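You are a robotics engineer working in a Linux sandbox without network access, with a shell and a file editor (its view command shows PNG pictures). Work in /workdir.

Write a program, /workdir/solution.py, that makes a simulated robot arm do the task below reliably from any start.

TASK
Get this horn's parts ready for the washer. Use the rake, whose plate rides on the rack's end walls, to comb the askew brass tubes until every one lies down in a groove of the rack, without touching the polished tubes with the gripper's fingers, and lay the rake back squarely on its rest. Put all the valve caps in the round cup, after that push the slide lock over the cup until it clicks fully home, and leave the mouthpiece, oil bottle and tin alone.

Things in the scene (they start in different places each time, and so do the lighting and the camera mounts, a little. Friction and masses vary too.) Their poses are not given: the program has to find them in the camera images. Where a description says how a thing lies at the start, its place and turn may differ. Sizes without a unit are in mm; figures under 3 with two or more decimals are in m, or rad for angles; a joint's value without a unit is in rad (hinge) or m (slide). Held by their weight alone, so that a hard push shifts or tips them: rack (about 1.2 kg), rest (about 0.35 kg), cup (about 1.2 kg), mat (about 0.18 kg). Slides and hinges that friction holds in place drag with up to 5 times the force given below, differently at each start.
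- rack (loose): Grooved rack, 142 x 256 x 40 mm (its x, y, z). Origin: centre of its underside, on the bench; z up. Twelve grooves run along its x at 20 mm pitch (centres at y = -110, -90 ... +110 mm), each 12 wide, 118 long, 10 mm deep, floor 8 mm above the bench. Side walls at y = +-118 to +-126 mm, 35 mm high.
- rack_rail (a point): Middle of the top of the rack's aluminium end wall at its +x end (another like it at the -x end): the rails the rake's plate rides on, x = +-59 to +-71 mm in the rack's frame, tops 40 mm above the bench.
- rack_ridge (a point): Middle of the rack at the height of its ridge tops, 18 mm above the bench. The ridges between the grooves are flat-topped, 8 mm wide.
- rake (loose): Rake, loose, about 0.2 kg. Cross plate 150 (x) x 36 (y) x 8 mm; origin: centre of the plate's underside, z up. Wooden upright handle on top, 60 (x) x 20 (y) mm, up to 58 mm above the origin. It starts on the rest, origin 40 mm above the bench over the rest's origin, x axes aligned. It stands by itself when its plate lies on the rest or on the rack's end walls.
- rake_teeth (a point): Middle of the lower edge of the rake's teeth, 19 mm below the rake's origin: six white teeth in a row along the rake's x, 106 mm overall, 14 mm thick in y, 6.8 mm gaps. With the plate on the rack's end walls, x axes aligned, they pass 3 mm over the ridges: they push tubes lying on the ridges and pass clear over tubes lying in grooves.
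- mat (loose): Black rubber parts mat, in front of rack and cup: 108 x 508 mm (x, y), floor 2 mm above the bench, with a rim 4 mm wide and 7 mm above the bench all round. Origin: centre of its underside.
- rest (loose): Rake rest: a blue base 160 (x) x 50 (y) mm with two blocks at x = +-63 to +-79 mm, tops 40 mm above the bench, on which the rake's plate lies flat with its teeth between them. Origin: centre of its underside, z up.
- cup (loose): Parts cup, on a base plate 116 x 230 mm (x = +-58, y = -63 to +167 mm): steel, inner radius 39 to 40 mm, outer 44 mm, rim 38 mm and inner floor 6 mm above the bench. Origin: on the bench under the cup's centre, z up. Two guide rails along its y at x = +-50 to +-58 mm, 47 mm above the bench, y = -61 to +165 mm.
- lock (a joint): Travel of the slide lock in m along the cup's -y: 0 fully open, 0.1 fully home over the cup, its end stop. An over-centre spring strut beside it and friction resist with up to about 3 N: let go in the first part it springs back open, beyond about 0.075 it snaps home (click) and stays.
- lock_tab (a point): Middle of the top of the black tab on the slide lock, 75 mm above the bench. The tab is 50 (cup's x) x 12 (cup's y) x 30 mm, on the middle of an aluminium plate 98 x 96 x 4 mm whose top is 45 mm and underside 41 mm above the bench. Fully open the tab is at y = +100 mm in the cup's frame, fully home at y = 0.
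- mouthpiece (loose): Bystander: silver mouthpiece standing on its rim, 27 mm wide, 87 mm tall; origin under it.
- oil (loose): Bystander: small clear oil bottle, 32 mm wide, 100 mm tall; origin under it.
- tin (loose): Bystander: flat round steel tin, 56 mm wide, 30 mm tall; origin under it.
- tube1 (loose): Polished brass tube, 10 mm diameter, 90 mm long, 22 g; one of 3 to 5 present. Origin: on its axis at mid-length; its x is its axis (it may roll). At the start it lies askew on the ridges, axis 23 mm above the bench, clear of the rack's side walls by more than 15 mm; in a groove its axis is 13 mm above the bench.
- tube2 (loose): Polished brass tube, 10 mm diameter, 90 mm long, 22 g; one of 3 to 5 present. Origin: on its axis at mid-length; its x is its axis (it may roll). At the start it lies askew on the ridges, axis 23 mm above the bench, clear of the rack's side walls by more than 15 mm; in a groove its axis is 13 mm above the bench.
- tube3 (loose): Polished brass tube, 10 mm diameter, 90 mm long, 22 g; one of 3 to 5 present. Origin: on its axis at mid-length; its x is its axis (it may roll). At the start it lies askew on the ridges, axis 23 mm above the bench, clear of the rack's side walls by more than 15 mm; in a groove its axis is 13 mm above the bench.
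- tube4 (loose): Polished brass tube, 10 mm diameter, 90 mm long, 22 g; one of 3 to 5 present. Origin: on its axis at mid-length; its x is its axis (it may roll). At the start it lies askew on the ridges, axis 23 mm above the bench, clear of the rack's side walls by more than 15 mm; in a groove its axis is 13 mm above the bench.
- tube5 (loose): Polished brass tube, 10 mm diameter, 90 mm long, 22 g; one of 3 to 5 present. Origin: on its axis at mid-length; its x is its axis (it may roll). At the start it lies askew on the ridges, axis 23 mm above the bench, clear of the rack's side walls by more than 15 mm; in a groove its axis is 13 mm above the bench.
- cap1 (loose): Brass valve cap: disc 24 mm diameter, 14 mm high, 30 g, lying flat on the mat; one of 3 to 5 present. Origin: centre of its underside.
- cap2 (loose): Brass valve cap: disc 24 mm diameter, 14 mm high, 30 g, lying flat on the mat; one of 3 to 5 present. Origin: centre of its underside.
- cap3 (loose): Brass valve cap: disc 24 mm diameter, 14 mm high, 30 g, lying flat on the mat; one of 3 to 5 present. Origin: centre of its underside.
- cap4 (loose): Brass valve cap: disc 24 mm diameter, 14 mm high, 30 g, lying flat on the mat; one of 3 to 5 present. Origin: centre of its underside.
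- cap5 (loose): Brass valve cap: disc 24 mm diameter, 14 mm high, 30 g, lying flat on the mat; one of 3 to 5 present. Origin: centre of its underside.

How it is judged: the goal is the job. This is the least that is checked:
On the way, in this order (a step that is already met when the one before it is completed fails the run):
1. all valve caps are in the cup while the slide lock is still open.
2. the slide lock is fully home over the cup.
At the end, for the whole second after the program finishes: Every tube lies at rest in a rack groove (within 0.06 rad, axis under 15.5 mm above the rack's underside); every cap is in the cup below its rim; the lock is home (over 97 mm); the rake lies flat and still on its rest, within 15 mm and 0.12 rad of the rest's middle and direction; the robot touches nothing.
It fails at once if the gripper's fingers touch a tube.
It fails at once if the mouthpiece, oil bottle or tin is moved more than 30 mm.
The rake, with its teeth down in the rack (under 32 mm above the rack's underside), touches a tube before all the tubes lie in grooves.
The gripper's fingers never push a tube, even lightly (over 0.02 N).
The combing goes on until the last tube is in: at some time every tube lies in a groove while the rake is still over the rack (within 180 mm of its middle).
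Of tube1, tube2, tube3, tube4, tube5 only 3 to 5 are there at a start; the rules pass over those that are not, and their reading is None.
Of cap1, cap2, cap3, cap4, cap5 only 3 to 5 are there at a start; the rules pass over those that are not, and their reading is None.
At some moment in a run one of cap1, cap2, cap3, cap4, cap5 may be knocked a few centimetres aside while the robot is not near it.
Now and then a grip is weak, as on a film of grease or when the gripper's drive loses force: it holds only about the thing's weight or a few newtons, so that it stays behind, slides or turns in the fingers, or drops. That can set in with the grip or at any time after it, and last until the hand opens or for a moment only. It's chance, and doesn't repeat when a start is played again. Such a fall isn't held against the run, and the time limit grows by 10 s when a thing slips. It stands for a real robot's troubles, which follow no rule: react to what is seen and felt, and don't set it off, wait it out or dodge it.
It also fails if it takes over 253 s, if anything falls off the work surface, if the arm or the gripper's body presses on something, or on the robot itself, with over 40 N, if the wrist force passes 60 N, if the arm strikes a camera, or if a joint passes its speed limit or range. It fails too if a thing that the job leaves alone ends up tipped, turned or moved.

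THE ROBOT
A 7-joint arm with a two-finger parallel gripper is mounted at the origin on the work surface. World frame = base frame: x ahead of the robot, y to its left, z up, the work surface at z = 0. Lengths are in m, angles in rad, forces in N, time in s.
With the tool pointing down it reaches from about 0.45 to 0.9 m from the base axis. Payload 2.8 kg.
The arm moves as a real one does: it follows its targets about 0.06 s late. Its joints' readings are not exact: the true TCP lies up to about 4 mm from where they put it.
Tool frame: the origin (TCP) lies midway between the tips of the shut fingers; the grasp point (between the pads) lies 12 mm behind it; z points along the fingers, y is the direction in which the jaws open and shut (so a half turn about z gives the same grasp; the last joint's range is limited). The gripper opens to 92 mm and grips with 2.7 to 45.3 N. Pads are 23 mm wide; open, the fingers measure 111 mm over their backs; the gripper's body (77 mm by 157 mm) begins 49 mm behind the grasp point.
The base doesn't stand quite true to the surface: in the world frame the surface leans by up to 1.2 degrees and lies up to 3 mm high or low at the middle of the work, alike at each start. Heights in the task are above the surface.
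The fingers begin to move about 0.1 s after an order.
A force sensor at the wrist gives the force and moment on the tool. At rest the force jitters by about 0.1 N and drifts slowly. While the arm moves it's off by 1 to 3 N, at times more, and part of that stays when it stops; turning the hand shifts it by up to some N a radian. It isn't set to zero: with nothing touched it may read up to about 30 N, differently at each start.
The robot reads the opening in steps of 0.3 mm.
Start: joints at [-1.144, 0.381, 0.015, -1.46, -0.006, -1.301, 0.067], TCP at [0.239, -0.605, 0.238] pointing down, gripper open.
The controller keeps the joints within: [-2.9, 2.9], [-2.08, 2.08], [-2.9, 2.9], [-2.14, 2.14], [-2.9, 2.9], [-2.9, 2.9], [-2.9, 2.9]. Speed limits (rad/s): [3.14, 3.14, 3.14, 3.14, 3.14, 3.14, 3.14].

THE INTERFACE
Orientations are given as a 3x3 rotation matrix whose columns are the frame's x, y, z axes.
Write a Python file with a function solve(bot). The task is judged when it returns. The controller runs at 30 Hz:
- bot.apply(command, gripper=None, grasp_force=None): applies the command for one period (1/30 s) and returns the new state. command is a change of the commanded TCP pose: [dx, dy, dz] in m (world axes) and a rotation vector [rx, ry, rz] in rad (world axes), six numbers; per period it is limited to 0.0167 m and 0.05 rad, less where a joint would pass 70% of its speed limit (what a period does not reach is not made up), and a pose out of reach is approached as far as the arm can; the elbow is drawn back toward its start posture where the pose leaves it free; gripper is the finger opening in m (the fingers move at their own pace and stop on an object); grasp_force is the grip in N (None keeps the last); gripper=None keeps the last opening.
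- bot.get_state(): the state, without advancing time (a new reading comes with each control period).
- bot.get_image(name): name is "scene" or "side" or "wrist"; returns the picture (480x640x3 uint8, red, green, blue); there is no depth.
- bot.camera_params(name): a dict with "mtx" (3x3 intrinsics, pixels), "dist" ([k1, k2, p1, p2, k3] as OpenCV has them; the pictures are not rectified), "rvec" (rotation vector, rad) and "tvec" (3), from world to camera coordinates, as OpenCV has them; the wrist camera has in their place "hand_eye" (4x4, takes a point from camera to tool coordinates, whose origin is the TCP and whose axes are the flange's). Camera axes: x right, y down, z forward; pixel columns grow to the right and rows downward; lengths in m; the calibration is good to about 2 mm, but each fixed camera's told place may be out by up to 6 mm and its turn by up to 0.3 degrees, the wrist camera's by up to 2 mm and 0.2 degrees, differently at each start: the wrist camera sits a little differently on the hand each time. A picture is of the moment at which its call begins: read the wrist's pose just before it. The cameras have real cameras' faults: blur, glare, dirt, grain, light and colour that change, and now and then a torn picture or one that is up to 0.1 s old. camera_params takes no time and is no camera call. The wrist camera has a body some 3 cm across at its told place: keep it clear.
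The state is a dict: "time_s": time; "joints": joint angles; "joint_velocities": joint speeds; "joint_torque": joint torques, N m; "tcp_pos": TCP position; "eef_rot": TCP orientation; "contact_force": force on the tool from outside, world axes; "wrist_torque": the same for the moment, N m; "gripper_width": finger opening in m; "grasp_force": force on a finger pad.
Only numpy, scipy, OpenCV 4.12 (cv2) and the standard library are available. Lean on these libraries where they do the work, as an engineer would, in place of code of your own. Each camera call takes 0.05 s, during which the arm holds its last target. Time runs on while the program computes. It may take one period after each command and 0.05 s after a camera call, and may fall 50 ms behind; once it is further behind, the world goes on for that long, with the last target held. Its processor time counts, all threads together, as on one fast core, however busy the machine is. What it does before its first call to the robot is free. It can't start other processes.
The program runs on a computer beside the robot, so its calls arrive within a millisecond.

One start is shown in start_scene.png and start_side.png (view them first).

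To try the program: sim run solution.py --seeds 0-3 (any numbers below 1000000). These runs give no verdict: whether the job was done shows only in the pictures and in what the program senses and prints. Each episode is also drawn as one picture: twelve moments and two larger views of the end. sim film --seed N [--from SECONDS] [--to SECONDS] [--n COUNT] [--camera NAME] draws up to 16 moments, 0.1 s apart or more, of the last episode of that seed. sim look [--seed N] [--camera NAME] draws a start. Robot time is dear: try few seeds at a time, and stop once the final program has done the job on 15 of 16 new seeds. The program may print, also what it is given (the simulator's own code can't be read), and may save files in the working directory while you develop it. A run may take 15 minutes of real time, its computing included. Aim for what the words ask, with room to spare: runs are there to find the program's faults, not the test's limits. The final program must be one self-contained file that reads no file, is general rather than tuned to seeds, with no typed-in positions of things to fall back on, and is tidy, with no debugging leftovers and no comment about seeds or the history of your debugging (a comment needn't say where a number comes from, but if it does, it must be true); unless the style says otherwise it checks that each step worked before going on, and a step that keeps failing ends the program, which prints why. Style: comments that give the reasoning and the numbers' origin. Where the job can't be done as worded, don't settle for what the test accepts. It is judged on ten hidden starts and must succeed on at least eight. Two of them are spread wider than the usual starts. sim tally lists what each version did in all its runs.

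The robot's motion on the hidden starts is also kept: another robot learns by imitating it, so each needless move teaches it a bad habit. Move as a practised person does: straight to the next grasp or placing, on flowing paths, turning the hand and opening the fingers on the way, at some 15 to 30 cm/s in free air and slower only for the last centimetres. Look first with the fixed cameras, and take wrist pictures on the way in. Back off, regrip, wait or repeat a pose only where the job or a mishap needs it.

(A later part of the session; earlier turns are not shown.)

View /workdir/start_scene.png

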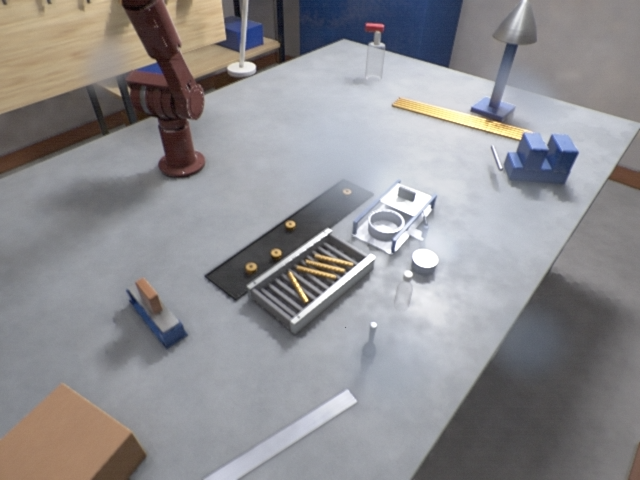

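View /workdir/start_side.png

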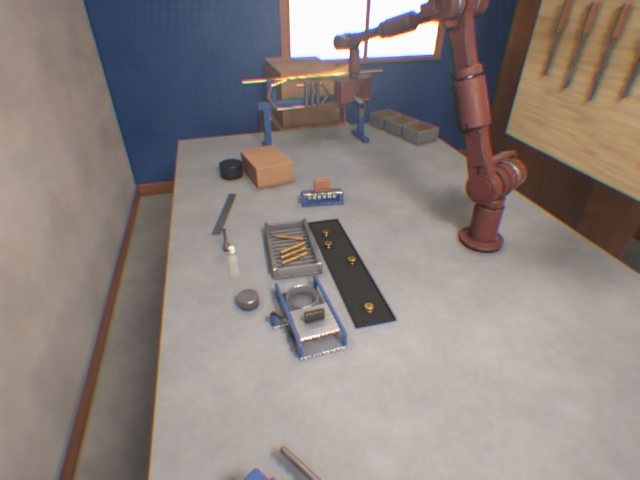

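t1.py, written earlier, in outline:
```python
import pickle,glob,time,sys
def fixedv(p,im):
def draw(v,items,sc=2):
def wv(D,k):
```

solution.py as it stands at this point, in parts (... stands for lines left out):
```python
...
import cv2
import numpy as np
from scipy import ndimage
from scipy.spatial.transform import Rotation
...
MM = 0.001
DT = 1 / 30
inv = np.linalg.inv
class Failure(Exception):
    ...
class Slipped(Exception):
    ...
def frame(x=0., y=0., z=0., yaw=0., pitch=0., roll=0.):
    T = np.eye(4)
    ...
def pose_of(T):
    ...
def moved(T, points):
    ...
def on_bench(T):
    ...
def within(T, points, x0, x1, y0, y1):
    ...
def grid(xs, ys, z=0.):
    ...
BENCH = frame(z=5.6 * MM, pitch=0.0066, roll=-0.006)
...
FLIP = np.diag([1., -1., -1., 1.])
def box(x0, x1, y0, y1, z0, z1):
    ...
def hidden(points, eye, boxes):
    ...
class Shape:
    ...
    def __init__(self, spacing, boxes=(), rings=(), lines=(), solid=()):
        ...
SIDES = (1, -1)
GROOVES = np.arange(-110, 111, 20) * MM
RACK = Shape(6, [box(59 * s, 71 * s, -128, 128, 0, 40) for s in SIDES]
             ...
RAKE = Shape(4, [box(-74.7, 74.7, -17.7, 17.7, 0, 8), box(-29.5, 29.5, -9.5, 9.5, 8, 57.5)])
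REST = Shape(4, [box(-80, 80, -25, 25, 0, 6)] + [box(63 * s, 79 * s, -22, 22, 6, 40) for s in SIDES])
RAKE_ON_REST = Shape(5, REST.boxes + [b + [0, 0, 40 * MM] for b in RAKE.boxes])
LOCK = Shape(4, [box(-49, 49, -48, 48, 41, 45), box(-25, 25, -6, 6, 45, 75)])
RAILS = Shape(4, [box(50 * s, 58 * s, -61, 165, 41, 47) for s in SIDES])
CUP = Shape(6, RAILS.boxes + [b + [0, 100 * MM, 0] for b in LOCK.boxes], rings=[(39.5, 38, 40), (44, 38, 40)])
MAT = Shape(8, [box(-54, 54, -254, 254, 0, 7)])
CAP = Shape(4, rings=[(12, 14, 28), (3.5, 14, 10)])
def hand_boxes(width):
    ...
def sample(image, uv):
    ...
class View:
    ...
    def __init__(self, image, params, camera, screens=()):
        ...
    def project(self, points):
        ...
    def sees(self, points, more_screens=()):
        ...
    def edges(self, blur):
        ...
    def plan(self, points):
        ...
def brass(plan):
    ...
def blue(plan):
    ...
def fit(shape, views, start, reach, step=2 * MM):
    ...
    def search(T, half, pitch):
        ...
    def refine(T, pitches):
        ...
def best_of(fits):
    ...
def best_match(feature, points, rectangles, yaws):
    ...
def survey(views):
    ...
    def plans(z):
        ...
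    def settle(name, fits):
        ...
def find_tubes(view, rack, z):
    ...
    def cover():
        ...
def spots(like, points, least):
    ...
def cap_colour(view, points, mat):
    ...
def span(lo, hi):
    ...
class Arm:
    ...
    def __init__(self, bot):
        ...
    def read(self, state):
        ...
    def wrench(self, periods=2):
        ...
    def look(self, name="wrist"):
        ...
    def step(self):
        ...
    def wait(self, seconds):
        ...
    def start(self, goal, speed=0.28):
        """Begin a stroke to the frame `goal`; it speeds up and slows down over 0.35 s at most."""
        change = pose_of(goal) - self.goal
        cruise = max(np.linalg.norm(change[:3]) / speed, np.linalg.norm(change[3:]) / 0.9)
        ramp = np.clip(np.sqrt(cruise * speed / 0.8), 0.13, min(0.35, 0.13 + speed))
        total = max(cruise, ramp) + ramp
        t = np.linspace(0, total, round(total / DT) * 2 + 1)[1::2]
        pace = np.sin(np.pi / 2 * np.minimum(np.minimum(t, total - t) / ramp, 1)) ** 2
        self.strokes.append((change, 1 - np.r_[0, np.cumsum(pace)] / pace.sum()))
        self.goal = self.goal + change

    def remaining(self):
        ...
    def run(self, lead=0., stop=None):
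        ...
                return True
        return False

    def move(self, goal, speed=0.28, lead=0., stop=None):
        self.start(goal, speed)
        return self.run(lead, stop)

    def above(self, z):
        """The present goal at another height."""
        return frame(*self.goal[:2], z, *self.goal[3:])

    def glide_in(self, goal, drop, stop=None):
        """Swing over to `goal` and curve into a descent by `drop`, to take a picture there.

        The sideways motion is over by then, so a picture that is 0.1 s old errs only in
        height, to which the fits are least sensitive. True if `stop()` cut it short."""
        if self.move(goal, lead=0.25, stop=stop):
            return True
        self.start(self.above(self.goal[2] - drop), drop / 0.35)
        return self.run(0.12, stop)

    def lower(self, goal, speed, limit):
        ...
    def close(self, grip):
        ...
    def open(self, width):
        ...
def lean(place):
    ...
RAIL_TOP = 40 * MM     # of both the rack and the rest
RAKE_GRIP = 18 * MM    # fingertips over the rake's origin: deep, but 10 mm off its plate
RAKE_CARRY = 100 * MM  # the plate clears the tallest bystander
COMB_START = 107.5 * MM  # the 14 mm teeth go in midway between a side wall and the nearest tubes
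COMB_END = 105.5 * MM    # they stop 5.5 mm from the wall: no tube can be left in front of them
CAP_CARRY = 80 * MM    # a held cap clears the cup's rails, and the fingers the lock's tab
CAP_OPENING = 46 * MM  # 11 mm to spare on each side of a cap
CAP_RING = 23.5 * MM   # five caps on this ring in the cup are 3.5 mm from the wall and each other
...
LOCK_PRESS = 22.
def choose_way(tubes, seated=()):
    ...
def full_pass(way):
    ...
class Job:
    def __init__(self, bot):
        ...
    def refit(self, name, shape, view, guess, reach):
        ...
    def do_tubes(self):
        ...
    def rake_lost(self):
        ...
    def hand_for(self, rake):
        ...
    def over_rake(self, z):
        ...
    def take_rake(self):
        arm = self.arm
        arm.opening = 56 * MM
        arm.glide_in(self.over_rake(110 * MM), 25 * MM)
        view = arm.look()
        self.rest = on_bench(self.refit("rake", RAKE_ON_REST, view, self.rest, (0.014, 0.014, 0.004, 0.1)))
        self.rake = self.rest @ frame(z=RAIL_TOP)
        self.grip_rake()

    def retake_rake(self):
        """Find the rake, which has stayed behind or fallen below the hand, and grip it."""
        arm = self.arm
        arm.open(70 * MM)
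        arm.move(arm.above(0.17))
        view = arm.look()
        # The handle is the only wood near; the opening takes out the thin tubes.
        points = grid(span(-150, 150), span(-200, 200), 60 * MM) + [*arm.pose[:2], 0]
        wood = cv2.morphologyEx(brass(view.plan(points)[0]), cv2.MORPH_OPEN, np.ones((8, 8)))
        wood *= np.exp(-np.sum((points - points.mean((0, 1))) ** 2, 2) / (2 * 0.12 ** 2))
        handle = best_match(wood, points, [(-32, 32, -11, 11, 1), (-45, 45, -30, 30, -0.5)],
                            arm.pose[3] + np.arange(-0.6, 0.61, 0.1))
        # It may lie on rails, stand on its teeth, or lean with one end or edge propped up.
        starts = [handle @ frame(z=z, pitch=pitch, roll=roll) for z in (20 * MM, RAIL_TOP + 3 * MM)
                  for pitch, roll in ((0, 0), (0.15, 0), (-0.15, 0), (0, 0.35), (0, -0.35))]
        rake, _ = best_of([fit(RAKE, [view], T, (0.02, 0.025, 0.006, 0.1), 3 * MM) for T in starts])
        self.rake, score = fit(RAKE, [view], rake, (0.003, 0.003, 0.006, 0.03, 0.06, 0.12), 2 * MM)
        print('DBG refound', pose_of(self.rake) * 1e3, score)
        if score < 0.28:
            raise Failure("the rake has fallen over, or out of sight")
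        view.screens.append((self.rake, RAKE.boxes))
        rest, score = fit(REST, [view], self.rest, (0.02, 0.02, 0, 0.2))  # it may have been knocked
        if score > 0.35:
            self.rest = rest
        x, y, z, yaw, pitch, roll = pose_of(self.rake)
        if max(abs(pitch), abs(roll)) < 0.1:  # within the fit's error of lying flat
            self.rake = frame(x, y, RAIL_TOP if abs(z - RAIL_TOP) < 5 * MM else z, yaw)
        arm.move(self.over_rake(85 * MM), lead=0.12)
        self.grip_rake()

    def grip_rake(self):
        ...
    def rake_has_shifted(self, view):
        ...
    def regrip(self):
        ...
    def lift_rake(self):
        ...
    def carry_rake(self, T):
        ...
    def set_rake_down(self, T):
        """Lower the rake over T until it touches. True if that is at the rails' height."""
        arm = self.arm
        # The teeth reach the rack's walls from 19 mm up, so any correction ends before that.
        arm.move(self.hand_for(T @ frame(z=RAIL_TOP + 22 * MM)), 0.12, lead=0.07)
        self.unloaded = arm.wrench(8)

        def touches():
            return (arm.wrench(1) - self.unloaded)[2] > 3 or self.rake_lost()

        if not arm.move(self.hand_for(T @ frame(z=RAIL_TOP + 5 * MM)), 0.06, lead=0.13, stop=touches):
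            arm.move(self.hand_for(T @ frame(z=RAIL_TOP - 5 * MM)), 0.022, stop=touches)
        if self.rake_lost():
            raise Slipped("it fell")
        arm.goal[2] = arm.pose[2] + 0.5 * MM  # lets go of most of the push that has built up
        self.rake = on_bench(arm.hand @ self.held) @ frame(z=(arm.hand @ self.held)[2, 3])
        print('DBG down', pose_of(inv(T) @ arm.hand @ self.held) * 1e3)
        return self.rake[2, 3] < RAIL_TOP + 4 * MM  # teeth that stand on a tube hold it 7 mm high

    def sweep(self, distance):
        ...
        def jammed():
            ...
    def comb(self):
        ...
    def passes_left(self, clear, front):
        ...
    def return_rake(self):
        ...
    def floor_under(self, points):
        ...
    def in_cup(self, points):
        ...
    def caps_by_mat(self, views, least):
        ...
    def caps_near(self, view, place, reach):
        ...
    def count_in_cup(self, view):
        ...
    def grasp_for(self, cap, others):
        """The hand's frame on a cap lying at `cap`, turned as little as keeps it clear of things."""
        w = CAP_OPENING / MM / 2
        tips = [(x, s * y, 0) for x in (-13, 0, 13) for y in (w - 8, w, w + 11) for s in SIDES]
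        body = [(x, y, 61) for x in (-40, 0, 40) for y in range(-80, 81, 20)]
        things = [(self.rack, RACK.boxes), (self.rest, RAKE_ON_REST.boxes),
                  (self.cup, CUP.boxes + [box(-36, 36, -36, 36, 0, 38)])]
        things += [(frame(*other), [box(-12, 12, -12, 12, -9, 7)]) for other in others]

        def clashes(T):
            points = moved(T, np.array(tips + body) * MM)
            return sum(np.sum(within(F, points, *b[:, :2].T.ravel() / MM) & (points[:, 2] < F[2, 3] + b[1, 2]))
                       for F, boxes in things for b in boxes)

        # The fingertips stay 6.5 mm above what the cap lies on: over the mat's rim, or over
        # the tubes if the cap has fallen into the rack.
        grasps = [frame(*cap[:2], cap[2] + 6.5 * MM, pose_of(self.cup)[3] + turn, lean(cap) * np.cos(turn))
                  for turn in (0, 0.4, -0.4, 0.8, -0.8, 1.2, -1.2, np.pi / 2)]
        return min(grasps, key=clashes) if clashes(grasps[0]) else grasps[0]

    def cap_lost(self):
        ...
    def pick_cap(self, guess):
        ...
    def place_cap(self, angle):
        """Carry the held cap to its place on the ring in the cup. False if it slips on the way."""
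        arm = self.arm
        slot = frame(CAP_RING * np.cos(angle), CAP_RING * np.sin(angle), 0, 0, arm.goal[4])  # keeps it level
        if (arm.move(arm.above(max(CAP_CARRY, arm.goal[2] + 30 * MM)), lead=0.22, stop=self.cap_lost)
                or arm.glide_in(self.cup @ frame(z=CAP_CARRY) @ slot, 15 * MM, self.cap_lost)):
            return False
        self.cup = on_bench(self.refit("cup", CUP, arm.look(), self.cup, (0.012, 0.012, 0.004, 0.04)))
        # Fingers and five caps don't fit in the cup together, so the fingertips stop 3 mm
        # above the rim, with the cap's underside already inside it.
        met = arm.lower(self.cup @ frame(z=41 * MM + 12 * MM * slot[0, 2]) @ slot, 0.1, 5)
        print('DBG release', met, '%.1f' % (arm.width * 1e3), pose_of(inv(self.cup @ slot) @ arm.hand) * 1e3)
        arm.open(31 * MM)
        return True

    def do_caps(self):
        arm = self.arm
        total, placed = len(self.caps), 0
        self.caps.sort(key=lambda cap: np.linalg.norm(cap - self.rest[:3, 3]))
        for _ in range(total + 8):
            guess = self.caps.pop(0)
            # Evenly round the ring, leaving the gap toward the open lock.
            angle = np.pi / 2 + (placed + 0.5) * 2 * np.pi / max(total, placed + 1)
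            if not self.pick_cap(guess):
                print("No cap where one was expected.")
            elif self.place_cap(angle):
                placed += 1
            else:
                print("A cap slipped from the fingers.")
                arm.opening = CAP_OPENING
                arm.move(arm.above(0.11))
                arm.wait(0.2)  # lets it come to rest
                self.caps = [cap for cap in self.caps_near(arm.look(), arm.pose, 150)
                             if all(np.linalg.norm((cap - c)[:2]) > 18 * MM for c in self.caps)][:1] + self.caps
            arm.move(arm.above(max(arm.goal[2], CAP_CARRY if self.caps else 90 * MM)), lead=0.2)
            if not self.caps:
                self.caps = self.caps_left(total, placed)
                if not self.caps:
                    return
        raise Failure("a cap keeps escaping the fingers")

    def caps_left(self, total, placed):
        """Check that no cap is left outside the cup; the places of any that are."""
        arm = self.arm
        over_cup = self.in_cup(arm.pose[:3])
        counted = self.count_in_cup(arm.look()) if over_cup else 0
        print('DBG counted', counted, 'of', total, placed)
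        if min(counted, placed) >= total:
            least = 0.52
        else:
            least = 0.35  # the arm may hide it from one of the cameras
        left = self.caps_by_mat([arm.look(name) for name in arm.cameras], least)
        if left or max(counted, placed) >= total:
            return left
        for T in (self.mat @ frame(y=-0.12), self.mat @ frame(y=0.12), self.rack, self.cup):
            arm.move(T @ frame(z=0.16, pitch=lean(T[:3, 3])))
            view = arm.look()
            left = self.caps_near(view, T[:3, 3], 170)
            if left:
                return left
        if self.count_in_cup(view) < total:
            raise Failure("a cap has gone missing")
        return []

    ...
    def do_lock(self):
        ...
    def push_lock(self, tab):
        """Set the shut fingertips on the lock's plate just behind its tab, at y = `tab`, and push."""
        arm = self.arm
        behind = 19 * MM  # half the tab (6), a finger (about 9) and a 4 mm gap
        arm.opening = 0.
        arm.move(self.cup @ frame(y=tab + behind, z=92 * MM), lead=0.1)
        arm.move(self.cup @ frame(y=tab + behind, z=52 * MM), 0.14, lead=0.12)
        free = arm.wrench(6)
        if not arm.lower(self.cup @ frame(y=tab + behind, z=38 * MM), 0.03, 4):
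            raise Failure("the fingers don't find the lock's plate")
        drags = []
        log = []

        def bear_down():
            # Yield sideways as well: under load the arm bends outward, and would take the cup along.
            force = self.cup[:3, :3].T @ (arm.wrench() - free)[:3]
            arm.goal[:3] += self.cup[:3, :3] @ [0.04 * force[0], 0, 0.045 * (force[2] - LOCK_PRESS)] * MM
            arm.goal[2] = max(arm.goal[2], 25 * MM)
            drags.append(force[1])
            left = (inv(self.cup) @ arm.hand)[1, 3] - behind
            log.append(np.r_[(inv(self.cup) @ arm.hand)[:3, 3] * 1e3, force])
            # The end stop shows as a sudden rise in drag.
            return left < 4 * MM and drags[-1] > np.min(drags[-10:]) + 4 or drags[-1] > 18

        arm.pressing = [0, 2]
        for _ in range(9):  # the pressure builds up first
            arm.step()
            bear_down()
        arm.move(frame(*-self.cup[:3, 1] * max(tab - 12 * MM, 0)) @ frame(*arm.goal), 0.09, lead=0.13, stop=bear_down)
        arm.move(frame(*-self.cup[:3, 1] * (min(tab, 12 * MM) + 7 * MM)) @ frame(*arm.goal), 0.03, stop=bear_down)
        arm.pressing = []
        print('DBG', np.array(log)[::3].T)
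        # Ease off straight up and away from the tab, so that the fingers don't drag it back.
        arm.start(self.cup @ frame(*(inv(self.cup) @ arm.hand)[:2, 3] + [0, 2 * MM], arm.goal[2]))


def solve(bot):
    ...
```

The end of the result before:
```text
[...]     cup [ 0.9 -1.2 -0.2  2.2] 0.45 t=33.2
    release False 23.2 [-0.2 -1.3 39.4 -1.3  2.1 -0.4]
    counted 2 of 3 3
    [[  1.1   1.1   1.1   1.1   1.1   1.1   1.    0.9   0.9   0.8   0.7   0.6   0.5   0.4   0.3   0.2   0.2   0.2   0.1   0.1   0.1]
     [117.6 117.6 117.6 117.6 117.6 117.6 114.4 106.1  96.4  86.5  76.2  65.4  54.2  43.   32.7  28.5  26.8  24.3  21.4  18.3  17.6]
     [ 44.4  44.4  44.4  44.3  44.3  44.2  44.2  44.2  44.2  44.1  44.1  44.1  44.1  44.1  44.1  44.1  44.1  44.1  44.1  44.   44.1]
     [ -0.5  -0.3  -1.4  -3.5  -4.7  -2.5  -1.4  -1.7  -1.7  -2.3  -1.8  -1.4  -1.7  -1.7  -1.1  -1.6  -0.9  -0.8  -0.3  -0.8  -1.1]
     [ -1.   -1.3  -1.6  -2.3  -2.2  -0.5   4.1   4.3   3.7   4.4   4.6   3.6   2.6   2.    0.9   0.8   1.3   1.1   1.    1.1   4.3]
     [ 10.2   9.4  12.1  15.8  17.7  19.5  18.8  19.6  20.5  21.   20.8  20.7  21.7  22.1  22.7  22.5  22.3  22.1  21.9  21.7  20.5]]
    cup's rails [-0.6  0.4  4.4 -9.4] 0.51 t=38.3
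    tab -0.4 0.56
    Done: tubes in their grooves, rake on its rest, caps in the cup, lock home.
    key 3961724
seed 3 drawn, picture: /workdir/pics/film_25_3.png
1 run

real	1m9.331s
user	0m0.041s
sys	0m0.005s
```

```bash
cd /workdir; cat > t5.py <<'E'
from t1 import *
D=pickle.load(open('r/%s.pkl'%sys.argv[1],'rb'));L=D['log']
t=np.array([s['time_s'] for c,s in L]);c=np.cumsum([c[0][:3] for c,s in L],0);m=np.array([s['tcp_pos'] for c,s in L]);c+=m[0]-c[0]
T=np.arange(t[0],t[-1],DT);ci=np.array([c[np.searchsorted(t-DT,x-DT+1e-4)-1] for x in T]);mi=np.array([np.interp(T,t,m[:,k]) for k in range(3)]).T
im=np.full((1200,1900,3),255,'u1');a,b=map(float,sys.argv[2:4])
for k in range(3):
  ref=np.interp(T-.04,T,ci[:,k]);e=mi[:,k]-ref;v=np.gradient(ref,DT);acc=np.gradient(v,DT)
  X=np.c_[v,acc,np.gradient(acc,DT),np.tanh(v/.01),T*0+1];w=np.linalg.lstsq(X,e,rcond=None)[0];print(k,np.round(w*1e3,2).tolist(),e.std()*1e3,(e-X@w).std()*1e3)
  for y,col in((e*3e4-np.median(e)*3e4,(0,0,255)),(v*500,(255,0,0)),(0*v,(0,0,0))):
    s=(T>a)&(T<b);cv2.polylines(im,[np.c_[(T[s]-a)/(b-a)*1900,200+400*k-y[s]].astype('i4')],False,col)
for n,s,_ in D['im']: x=int((s['time_s']-a)/(b-a)*1900);cv2.line(im,(x,0),(x,1200),(0,200,0))
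cv2.imwrite('m.png',im)
E
python3 t5.py 3961724 18 30
```

View /workdir/m.png

```text
0 [1.52, -1.88, 0.22, -1.01, 0.22] 1.773581545174322 1.563072697636846
1 [0.22, -2.67, 0.26, -1.09, 0.25] 2.7672001670807873 2.2990931013872165
2 [-7.44, 0.03, 0.01, -0.58, 1.72] 2.2264604170657174 2.04585188798844
```

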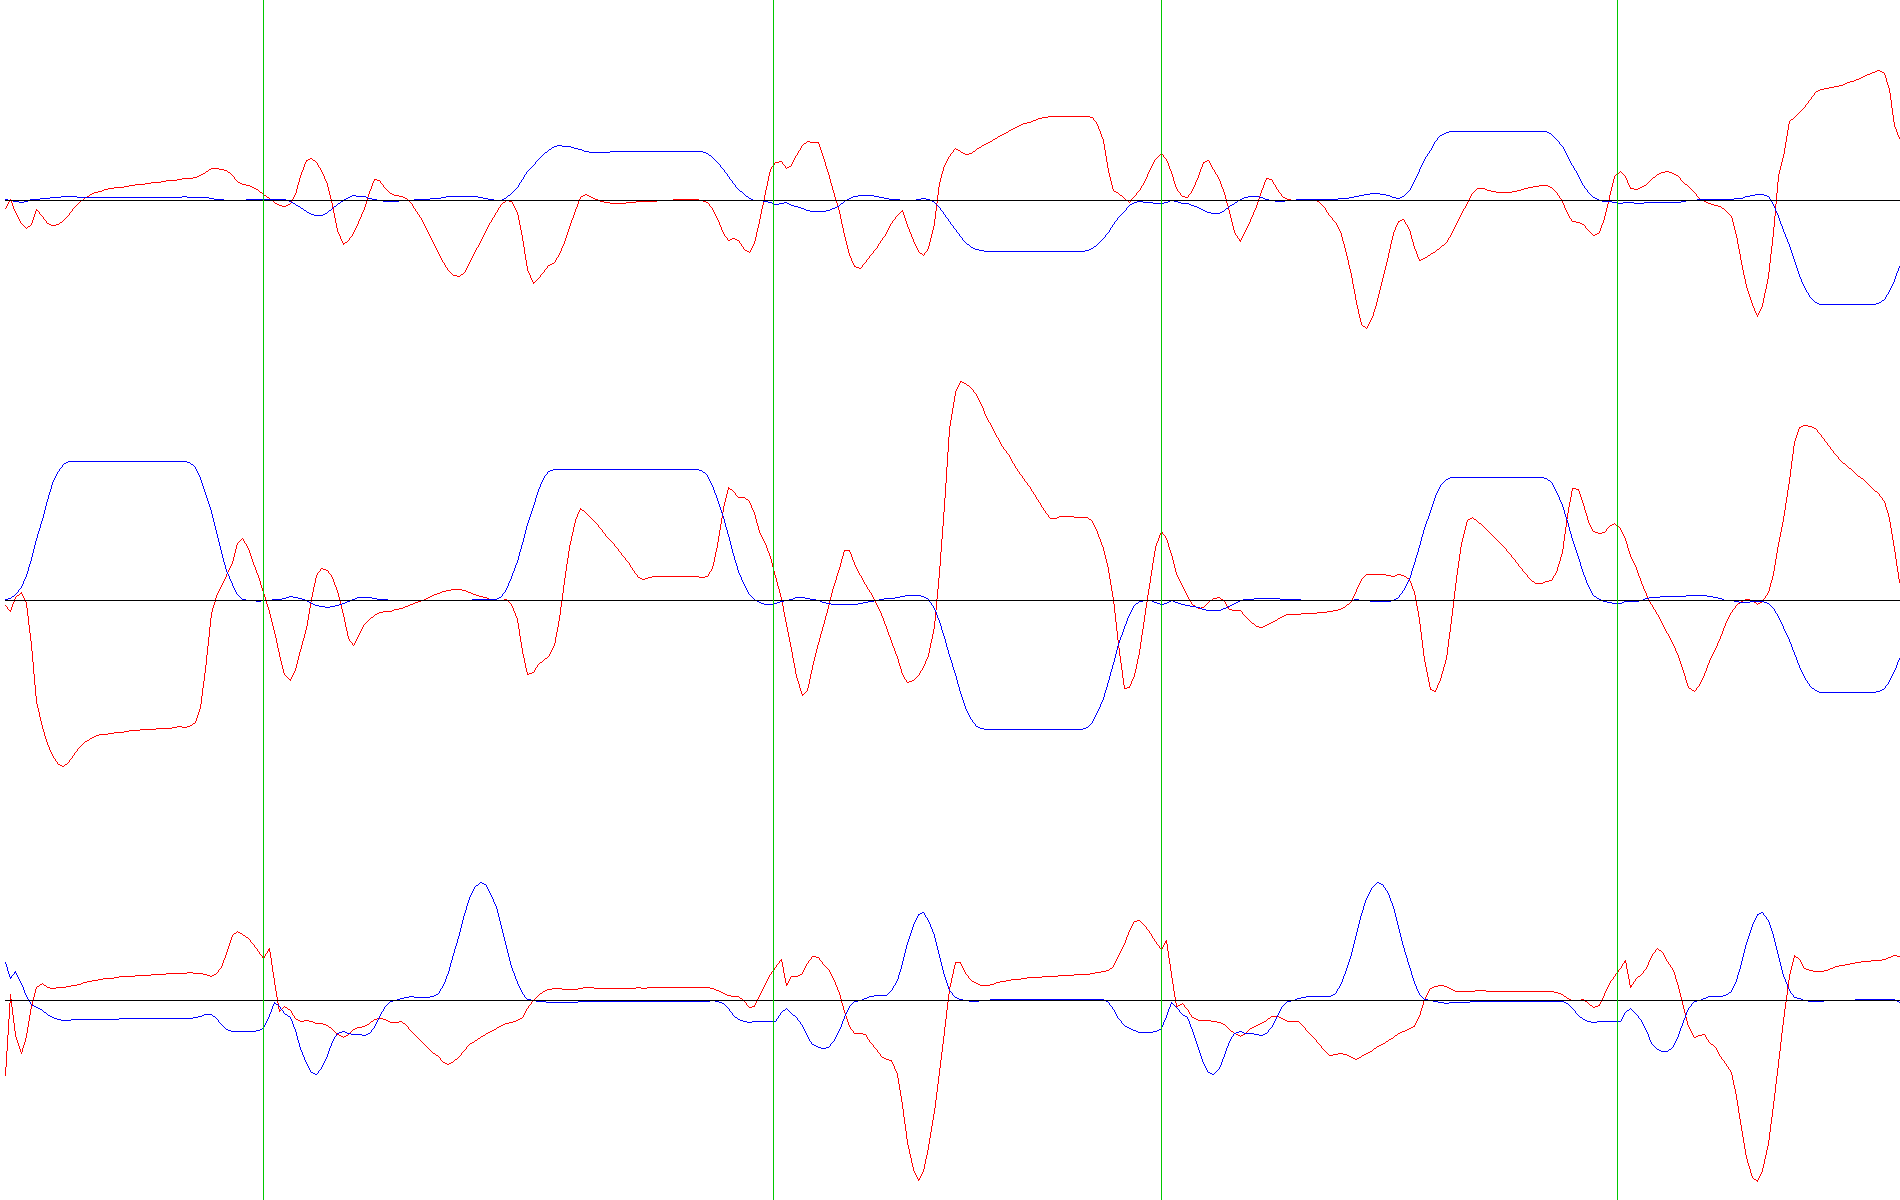

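```bash
cd /workdir; python3 - <<'E'
s=open('solution.py').read()
s=s.replace("over 0.35 s at most","over 0.45 s at most").replace("ramp = np.clip(np.sqrt(cruise * speed / 0.8), 0.13, min(0.35, 0.13 + speed))","ramp = np.clip(np.sqrt(cruise * speed / 0.7), 0.13, min(0.45, 0.13 + 1.2 * speed))")
s=s.replace("if self.move(goal, lead=0.25, stop=stop):","if self.move(goal, lead=0.27, stop=stop):")
s=s.replace('''    def above(self, z):''','''    def settle(self, tolerance):
        """Before a tight fit: give any sideways sway up to half a second to die down."""
        for _ in range(15):
            if np.linalg.norm((self.goal - self.pose)[:2]) < tolerance:
                break
            self.step()

    def above(self, z):''')
s=s.replace("""        self.unloaded = arm.wrench(8)
""","""        arm.settle(2 * MM)
        self.unloaded = arm.wrench(8)
""").replace("""        print('DBG release'""","""        arm.settle(2 * MM)
        print('DBG release'""")
s=s.replace("cap[2] + 6.5 * MM","cap[2] + 7 * MM").replace("stay 6.5 mm above","stay 7 mm above")
a=s.index("        over_cup = self.in_cup");b=s.index("        if left or max(counted")
s=s[:a]+'''        view = arm.look()
        counted = self.count_in_cup(view)
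        print('DBG counted', counted, 'of', total, placed)
        left = self.caps_near(view, self.cup[:3, 3], 110) if counted < total else []
        # With a cap unaccounted for, one camera's word will do: the arm may hide it from the other.
        least = 0.52 if max(counted, placed) >= total else 0.35
        left = left or self.caps_by_mat([arm.look(name) for name in arm.cameras], least)
'''+s[b:]
s=s.replace("""            arm.move(arm.above(max(arm.goal[2], CAP_CARRY if self.caps else 90 * MM)), lead=0.2)
            if not self.caps:
""","""            if self.caps:
                arm.move(arm.above(max(arm.goal[2], CAP_CARRY)), lead=0.25)
            else:
                arm.opening = 0.  # ready for the lock, and out of the camera's way
                arm.move(arm.above(max(arm.goal[2], 92 * MM)), lead=0.1)
""")
s=s.replace("        print('DBG', np.array(log)[::3].T)","        log=np.array(log);print('DBG lock end', log[-1], 'max', abs(log[:,3:]).max(0))")
open('solution.py','w').write(s)
E
cat > par.sh <<'E'
cat solution.py ${REC:-rec.py} > dev.py; mkdir -p o
for s in "$@"; do echo $s; done | xargs -P 4 -I{} sh -c "sim run dev.py --seeds {} 2>&1 | sed 's/DBG //' > o/{}.txt"
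for s in "$@"; do cat o/$s.txt; done
E
time sh par.sh 0 1 2 4
```

```text
seed 0: ran (40.01 s, 0.24 s of it while the program computed)
  peaks (forces smoothed over 0.04 s; joint_speed as a share of its limit): {'wrist_N': 23.54, 'joint_speed': 0.27}
  printed:
    [448.  110.7  -1.7] [610.  246.6 -78.3] [ 526.9 -295.6  -21.5] [ 603.1    6.  -119.3] [-74.5 -50.5   9.5  39.5  69.5] [-107.5  -35.   107.5 -105.5] 3
    rake [-3.5 -6.   0.2  0. ] 0.40 t=2.6
    held [-0.7 -0.5  2.2 31.8] 0.45
    rack [-1.8 -9.5 -0.4  4.1] 0.47 t=5.4
    down [-0.4 -2.8 39.7 -2.3  0.8 -1.5]
    sweep False [ 0.1 -0.1 -0.4 -0.5] [ 0.7  0.6  2.2 -0.3] [1.5 1.4 7.1 0.2] [ -0.5 -33.   39.9   3.    0.9  -0.7]
    held [-0.8 -0.7  1.2 11.5] 0.41
    rack [ 1.3 -0.3 -0.6  2. ] 0.54 t=9.6
    down [-0.   0.2 39.7  0.2 -0.   0.1]
    sweep False [ 0.1  0.5  0.7 -0.6] [ 0.6  1.1  2.5 -0.6] [ 1.3  1.8  6.3 -0.5] [   0.5 -107.2   39.6   -1.9   -0.3   -0.2]
    held [-0.7 -0.5  2.1 14.4] 0.53
    rack [-1.2  0.7 -0.6 -0. ] 0.61 t=15.0
    tubes [-52.  -32.5 -11.5  29.    0.    0.    0.    0. ]
    held [-0.4 -0.5  3.9 37.5] 0.38
    down [ 0.  -0.3 39.9 -0.3  0.4 -0.4]
    placed [ 0.  -0.5 42.   3.8  0.   0. ] 0.5057810544967651
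    cap [(array([ -3.4, -10.4]), 0.64)] 0.11
    grip False 23.2 [-0.2 -1.4 -1.5 -2.7  1.  -0. ]
    cup [-1.8 -7.9 -1.  -0. ] 0.46 t=23.1
    release False 23.2 [-5.2 -1.8 40.1 -3.   1.4  0. ]
    cap [(array([ -4., -10.]), 0.62), (array([-11.3,  81.4]), 0.46)] 0.00
    grip False 23.2 [-1.1 -0.2 -1.9  1.1  2.  -1.4]
    cup [-0.3  0.1 -0.6  0. ] 0.46 t=28.1
    release False 23.2 [-0.9 -0.3 38.9 -0.3  2.8 -1.2]
    cap [(array([-0.2, -7.3]), 0.59)] 0.00
    grip False 23.2 [-1.   0.5 -1.6  2.   0.7 -0.7]
    cup [ 0.4 -0.5 -0.6  2.2] 0.49 t=33.1
    release False 23.2 [-0.3 -1.4 38.8 -2.4  2.7 -1.3]
    counted 3 of 3 3
    lock end [ 0.9 16.4 44.1 -2.8  6.2 21.7] max [ 4.8  6.2 23.1]
    cup's rails [ -2.8   1.   -0.4 -23.6] 0.51 t=38.6
    tab -4.5 0.52
    Done: tubes in their grooves, rake on its rest, caps in the cup, lock home.
    key 3989704
seed 0 drawn, picture: /workdir/pics/film_27_0.png
1 run
seed 1: ran (39.62 s, 0.32 s of it while the program computed)
  peaks (forces smoothed over 0.04 s; joint_speed as a share of its limit): {'wrist_N': 23.58, 'joint_speed': 0.26}
  printed:
    [416.7 110.    1.3] [563.2 266.3 -41.8] [ 398.1 -248.7 -138. ] [566.3  27.3 110.4] [-76.  -47.5  11.   42.5  63.5] [-107.5  -35.   107.5 -105.5] 3
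    rake [-8.9 -3.2 -2.4 -0. ] 0.43 t=2.5
    held [-0.4  1.1  0.6 14.4] 0.54
    rack [-7.  -1.5 -1.  -2. ] 0.45 t=5.5
    down [-0.3  0.1 39.6  0.5  0.3  0.1]
    sweep False [-0.7 -0.   0.3 -0.5] [ 0.2  0.6  2.4 -0.4] [ 0.8  1.3  8.8 -0.3] [  0.4 -33.   39.7   2.6  -0.6  -0.1]
    held [0.  1.1 0.3 7.2] 0.45
    rack [ 1.7 -0.3 -0.6  3.1] 0.49 t=9.8
    down [ 0.2 -1.3 39.7 -1.9  0.   0. ]
    sweep False [ 0.1  0.1 -0.2 -0.5] [ 0.5  0.9  2.6 -0.4] [ 0.9  1.4  4.9 -0.3] [  -0.1 -107.7   39.8   -3.2   -0.7   -0.3]
    held [-0.2  1.3  0.5 10.1] 0.52
    rack [-1.3  0.7 -1.  -2. ] 0.60 t=15.2
    tubes [-70.  -50.5 -31.   30.5  51.5   0.    0.    0.    0.    0. ]
    held [-0.3  1.1  0.6 14.4] 0.52
    down [ 0.2  0.1 39.8  0.7  0.3  0.2]
    placed [ 0.2  0.2 38.4  0.   0.   0. ] 0.6374194622039795
    cap [(array([-8.5, -1.6]), 0.59), (array([-14. ,  50.4]), 0.01), (array([-10. ,  73.3]), 0.47)] 0.09
    grip False 23.2 [-0.1  0.  -1.5  1.   1.  -0.3]
    cup [-6.4  0.3 -2.  20.1] 0.38 t=23.3
    release False 23.2 [-5.5 -1.5 40.4 -5.4  2.6 -0.8]
    cap [(array([-5.2, -2.8]), 0.61)] 0.07
    grip False 23.2 [-0.2  0.4 -1.6 -0.2  1.  -0.2]
    cup [-0.2 -1.  -0.8 -4.5] 0.39 t=28.3
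    release False 23.2 [-4.1 -1.3 40.5 -0.2  2.8 -1.7]
    cap [(array([-4.5, -2.8]), 0.56)] 0.00
    grip False 23.2 [-0.7 -0.4 -1.8 -0.1  1.4 -1. ]
    cup [ 0.7  0.1 -1.6  5.6] 0.43 t=32.8
    release False 23.2 [-0.9  0.  38.9  0.7  2.3 -1.2]
    counted 2 of 3 3
    lock end [ 0.5 16.9 44.1 -2.5  7.4 21.5] max [ 5.5  7.4 23.6]
    cup's rails [ -1.7  -2.8  -0.4 -21.3] 0.49 t=38.2
    tab 0.7 0.47
    Done: tubes in their grooves, rake on its rest, caps in the cup, lock home.
    key 4124230
seed 1 drawn, picture: /workdir/pics/film_26_1.png
1 run
seed 2: ran (40.27 s, 0.3 s of it while the program computed)
  peaks (forces smoothed over 0.04 s; joint_speed as a share of its limit): {'wrist_N': 23.49, 'joint_speed': 0.23}
  printed:
    [464.1  16.9   3.9] [615.2 166.   21.7] [ 497.2 -337.6 -272.1] [610.  -89.8 -97.9] [-73.  -47.5  36.5  66.5] [-107.5  -35.   107.5 -105.5] 3
    rake [-11.4 -14.   -2.4 -13.5] 0.42 t=2.4
    held [-0.3 -0.5 -0.7 20.2] 0.49
    rack [-10.8 -13.2  -2.   -2. ] 0.47 t=5.3
    down [-0.8 -2.1 39.5 -5.   0.8 -0.9]
    sweep False [ 0.3  0.6  0.4 -0.5] [ 0.7  1.1  2.4 -0.5] [ 1.3  2.   5.9 -0.4] [ -0.1 -33.5  39.4   1.9   0.8  -0.3]
    held [-0.3 -0.5 -0.1 21.6] 0.49
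    rack [0.9 0.  0.  5.1] 0.46 t=9.4
    down [-0.2 -0.5 39.3 -0.7  1.2 -0.8]
    sweep False [-0.5  0.2 -0.7 -0.5] [ 0.4  1.   2.6 -0.3] [ 0.9  1.9  7.5 -0.2] [  -0.4 -107.8   39.6   -2.6    0.1   -0.1]
    held [-0.4 -0.4 -0.9 17.3] 0.53
    rack [-0.7  0.5 -2.4 -5.1] 0.59 t=14.9
    tubes [-49.  -29.5   9.5  51.5   0.    0.    0.    0. ]
    held [ 0.  -0.4  0.6 21.6] 0.55
    down [-0.2  0.  39.8  0.   1.4  0.2]
    placed [ 0.2 -0.5 38.  -0.   0.   0. ] 0.6137725710868835
    cap [(array([-12.8, -13. ]), 0.66)] 0.00
    grip False 23.2 [-0.7  0.7 -1.4  1.   1.6  0.4]
    cup [-11.7 -11.   -3.  -11.1] 0.43 t=23.0
    release False 23.2 [-1.6  0.4 38.8  1.8  2.6 -0.6]
    cap [(array([-13.5, -11. ]), 0.59)] 0.00
    grip False 23.2 [-0.6  0.3 -1.7  0.2  1.9 -0.3]
    cup [-0.2  0.5 -3.   0. ] 0.41 t=28.3
    release False 23.2 [-0.5 -1.8 38.8 -2.1  2.5 -0.7]
    cap [(array([-10.7, -11.6]), 0.58)] 0.00
    grip False 23.2 [-0.2 -1.  -1.6 -1.9  1.7 -0.6]
    cup [-0.3 -0.3 -3.  -3.3] 0.41 t=33.4
    release False 23.2 [-1.5 -0.3 39.1 -0.2  3.4 -0.9]
    counted 2 of 3 3
    lock end [ 0.7 16.7 44.  -2.8  6.2 22.1] max [ 5.8  6.2 22.3]
    cup's rails [ -1.3  -2.8  -2.  -15.4] 0.46 t=38.9
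    tab 0.7 0.55
    Done: tubes in their grooves, rake on its rest, caps in the cup, lock home.
    key 3967816
seed 2 drawn, picture: /workdir/pics/film_28_2.png
1 run
seed 4: ran (52.45 s, 0.4 s of it while the program computed)
  peaks (forces smoothed over 0.04 s; joint_speed as a share of its limit): {'wrist_N': 24.97, 'joint_speed': 0.26}
  printed:
    [444.  114.7   3. ] [593.9 266.7 -44.8] [ 620.6 -259.9 -232.9] [ 606.3   15.6 -103.2] [-40.   11.   36.5  65. ] [ 107.5 -105.5] 5
    rake [-2.9 -6.9 -6.4  3.4] 0.51 t=3.0
    held [  2.2  -0.4  -3.9 -27.4] 0.52
    rack [-0.3 -8.4 -2.2  5.1] 0.55 t=6.5
    down [-0.4  0.1 39.7  0.5  1.2 -0.6]
    sweep False [ 0.1 -0.1  0.5 -0.6] [ 0.4  0.4  2.5 -0.4] [ 1.6  1.7  5.8 -0.4] [   0.5 -107.4   39.8   -2.    -0.4   -0.2]
    held [  1.9  -0.1  -3.5 -15.9] 0.49
    rack [-1.3  0.6 -3.2  0. ] 0.56 t=12.1
    tubes [-29.5   9.5  51.5   0.    0.    0. ]
    held [ 1.8 -0.1 -3.5 -1.4] 0.51
    down [ 0.3 -0.3 40.1 -0.3 -0.3 -0.6]
    placed [ 0.7 -0.7 34.6  3.8  0.   0. ] 0.6019526720046997
    cap [(array([-0.3, -8. ]), 0.61), (array([-15.9, -13. ]), 0.07)] 0.13
    grip False 23.2 [-0.2  0.1 -1.4 -0.4  1.   0.4]
    cup [-1.8 -4.5 -4.   0. ] 0.44 t=21.0
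    release False 23.2 [-5.5 -0.6 40.3  0.3  3.4 -0.7]
    cap [(array([-1.5, -4.7]), 0.57), (array([-18.1,  -6.5]), 0.08), (array([31. , 52.5]), 0.61)] 0.13
    grip False 23.2 [-0.1  0.5 -1.6  0.1  0.9 -0.2]
    cup [ 0.2  0.5 -4.   4.5] 0.42 t=26.5
    release False 23.2 [-6.  -1.5 41.  -2.   2.8 -1. ]
    cap [(array([ 0. , -5.4]), 0.61)] 0.00
    grip False 23.2 [-0.6  0.5 -1.7  0.2  1.5 -0.5]
    cup [ 0.2 -0.4 -4.  -0. ] 0.45 t=31.4
    release False 23.2 [-0.5 -0.9 39.  -0.1  2.4 -1. ]
    cap [(array([-2.2, -5.4]), 0.6), (array([ 7.5, 94.7]), 0.62)] 0.00
    grip False 23.2 [-0.6  0.6 -1.8  1.4  0.9 -0.3]
    cup [-0.2  0.4 -5.8  2.2] 0.43 t=36.0
    release False 23.2 [-0.8 -0.4 38.8  0.   2.9 -1.3]
    cap [(array([ 2.1, -2.5]), 0.68)] 0.00
    grip False 23.2 [ 0.2 -1.3 -1.6 -1.9  1.3 -1.1]
    cup [ 0.1 -0.6 -4.8 -2.2] 0.48 t=40.6
    release False 23.2 [-0.6 -1.  38.8 -0.7  2.9 -1.6]
    counted 4 of 5 5
    lock end [ 0.9 16.6 44.1 -1.7  4.2 21.3] max [ 5.4  4.2 24.7]
    cup's rails [ -0.9  -4.8  -2.6 -17.7] 0.47 t=46.1
    tab 3.3 0.60
    The lock isn't home yet; pushing again.
    lock end [ 0.  22.3 44.2 -1.5  1.9 18. ] max [ 4.8  2.9 19.6]
    cup's rails [ 0.5 -0.2  2.  -0. ] 0.48 t=48.5
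    tab 3.8 0.53
    The lock isn't home yet; pushing again.
    lock end [ 0.2 22.9 44.2 -1.8  6.9 16.9] max [ 4.9  6.9 21.9]
    cup's rails [-0.7  1.  -2.2 -0. ] 0.49 t=51.0
    tab 1.1 0.57
    Done: tubes in their grooves, rake on its rest, caps in the cup, lock home.
    key 3917281
seed 4 drawn, picture: /workdir/pics/film_29_4.png
1 run

real	1m37.101s
user	0m0.162s
sys	0m0.041s
```

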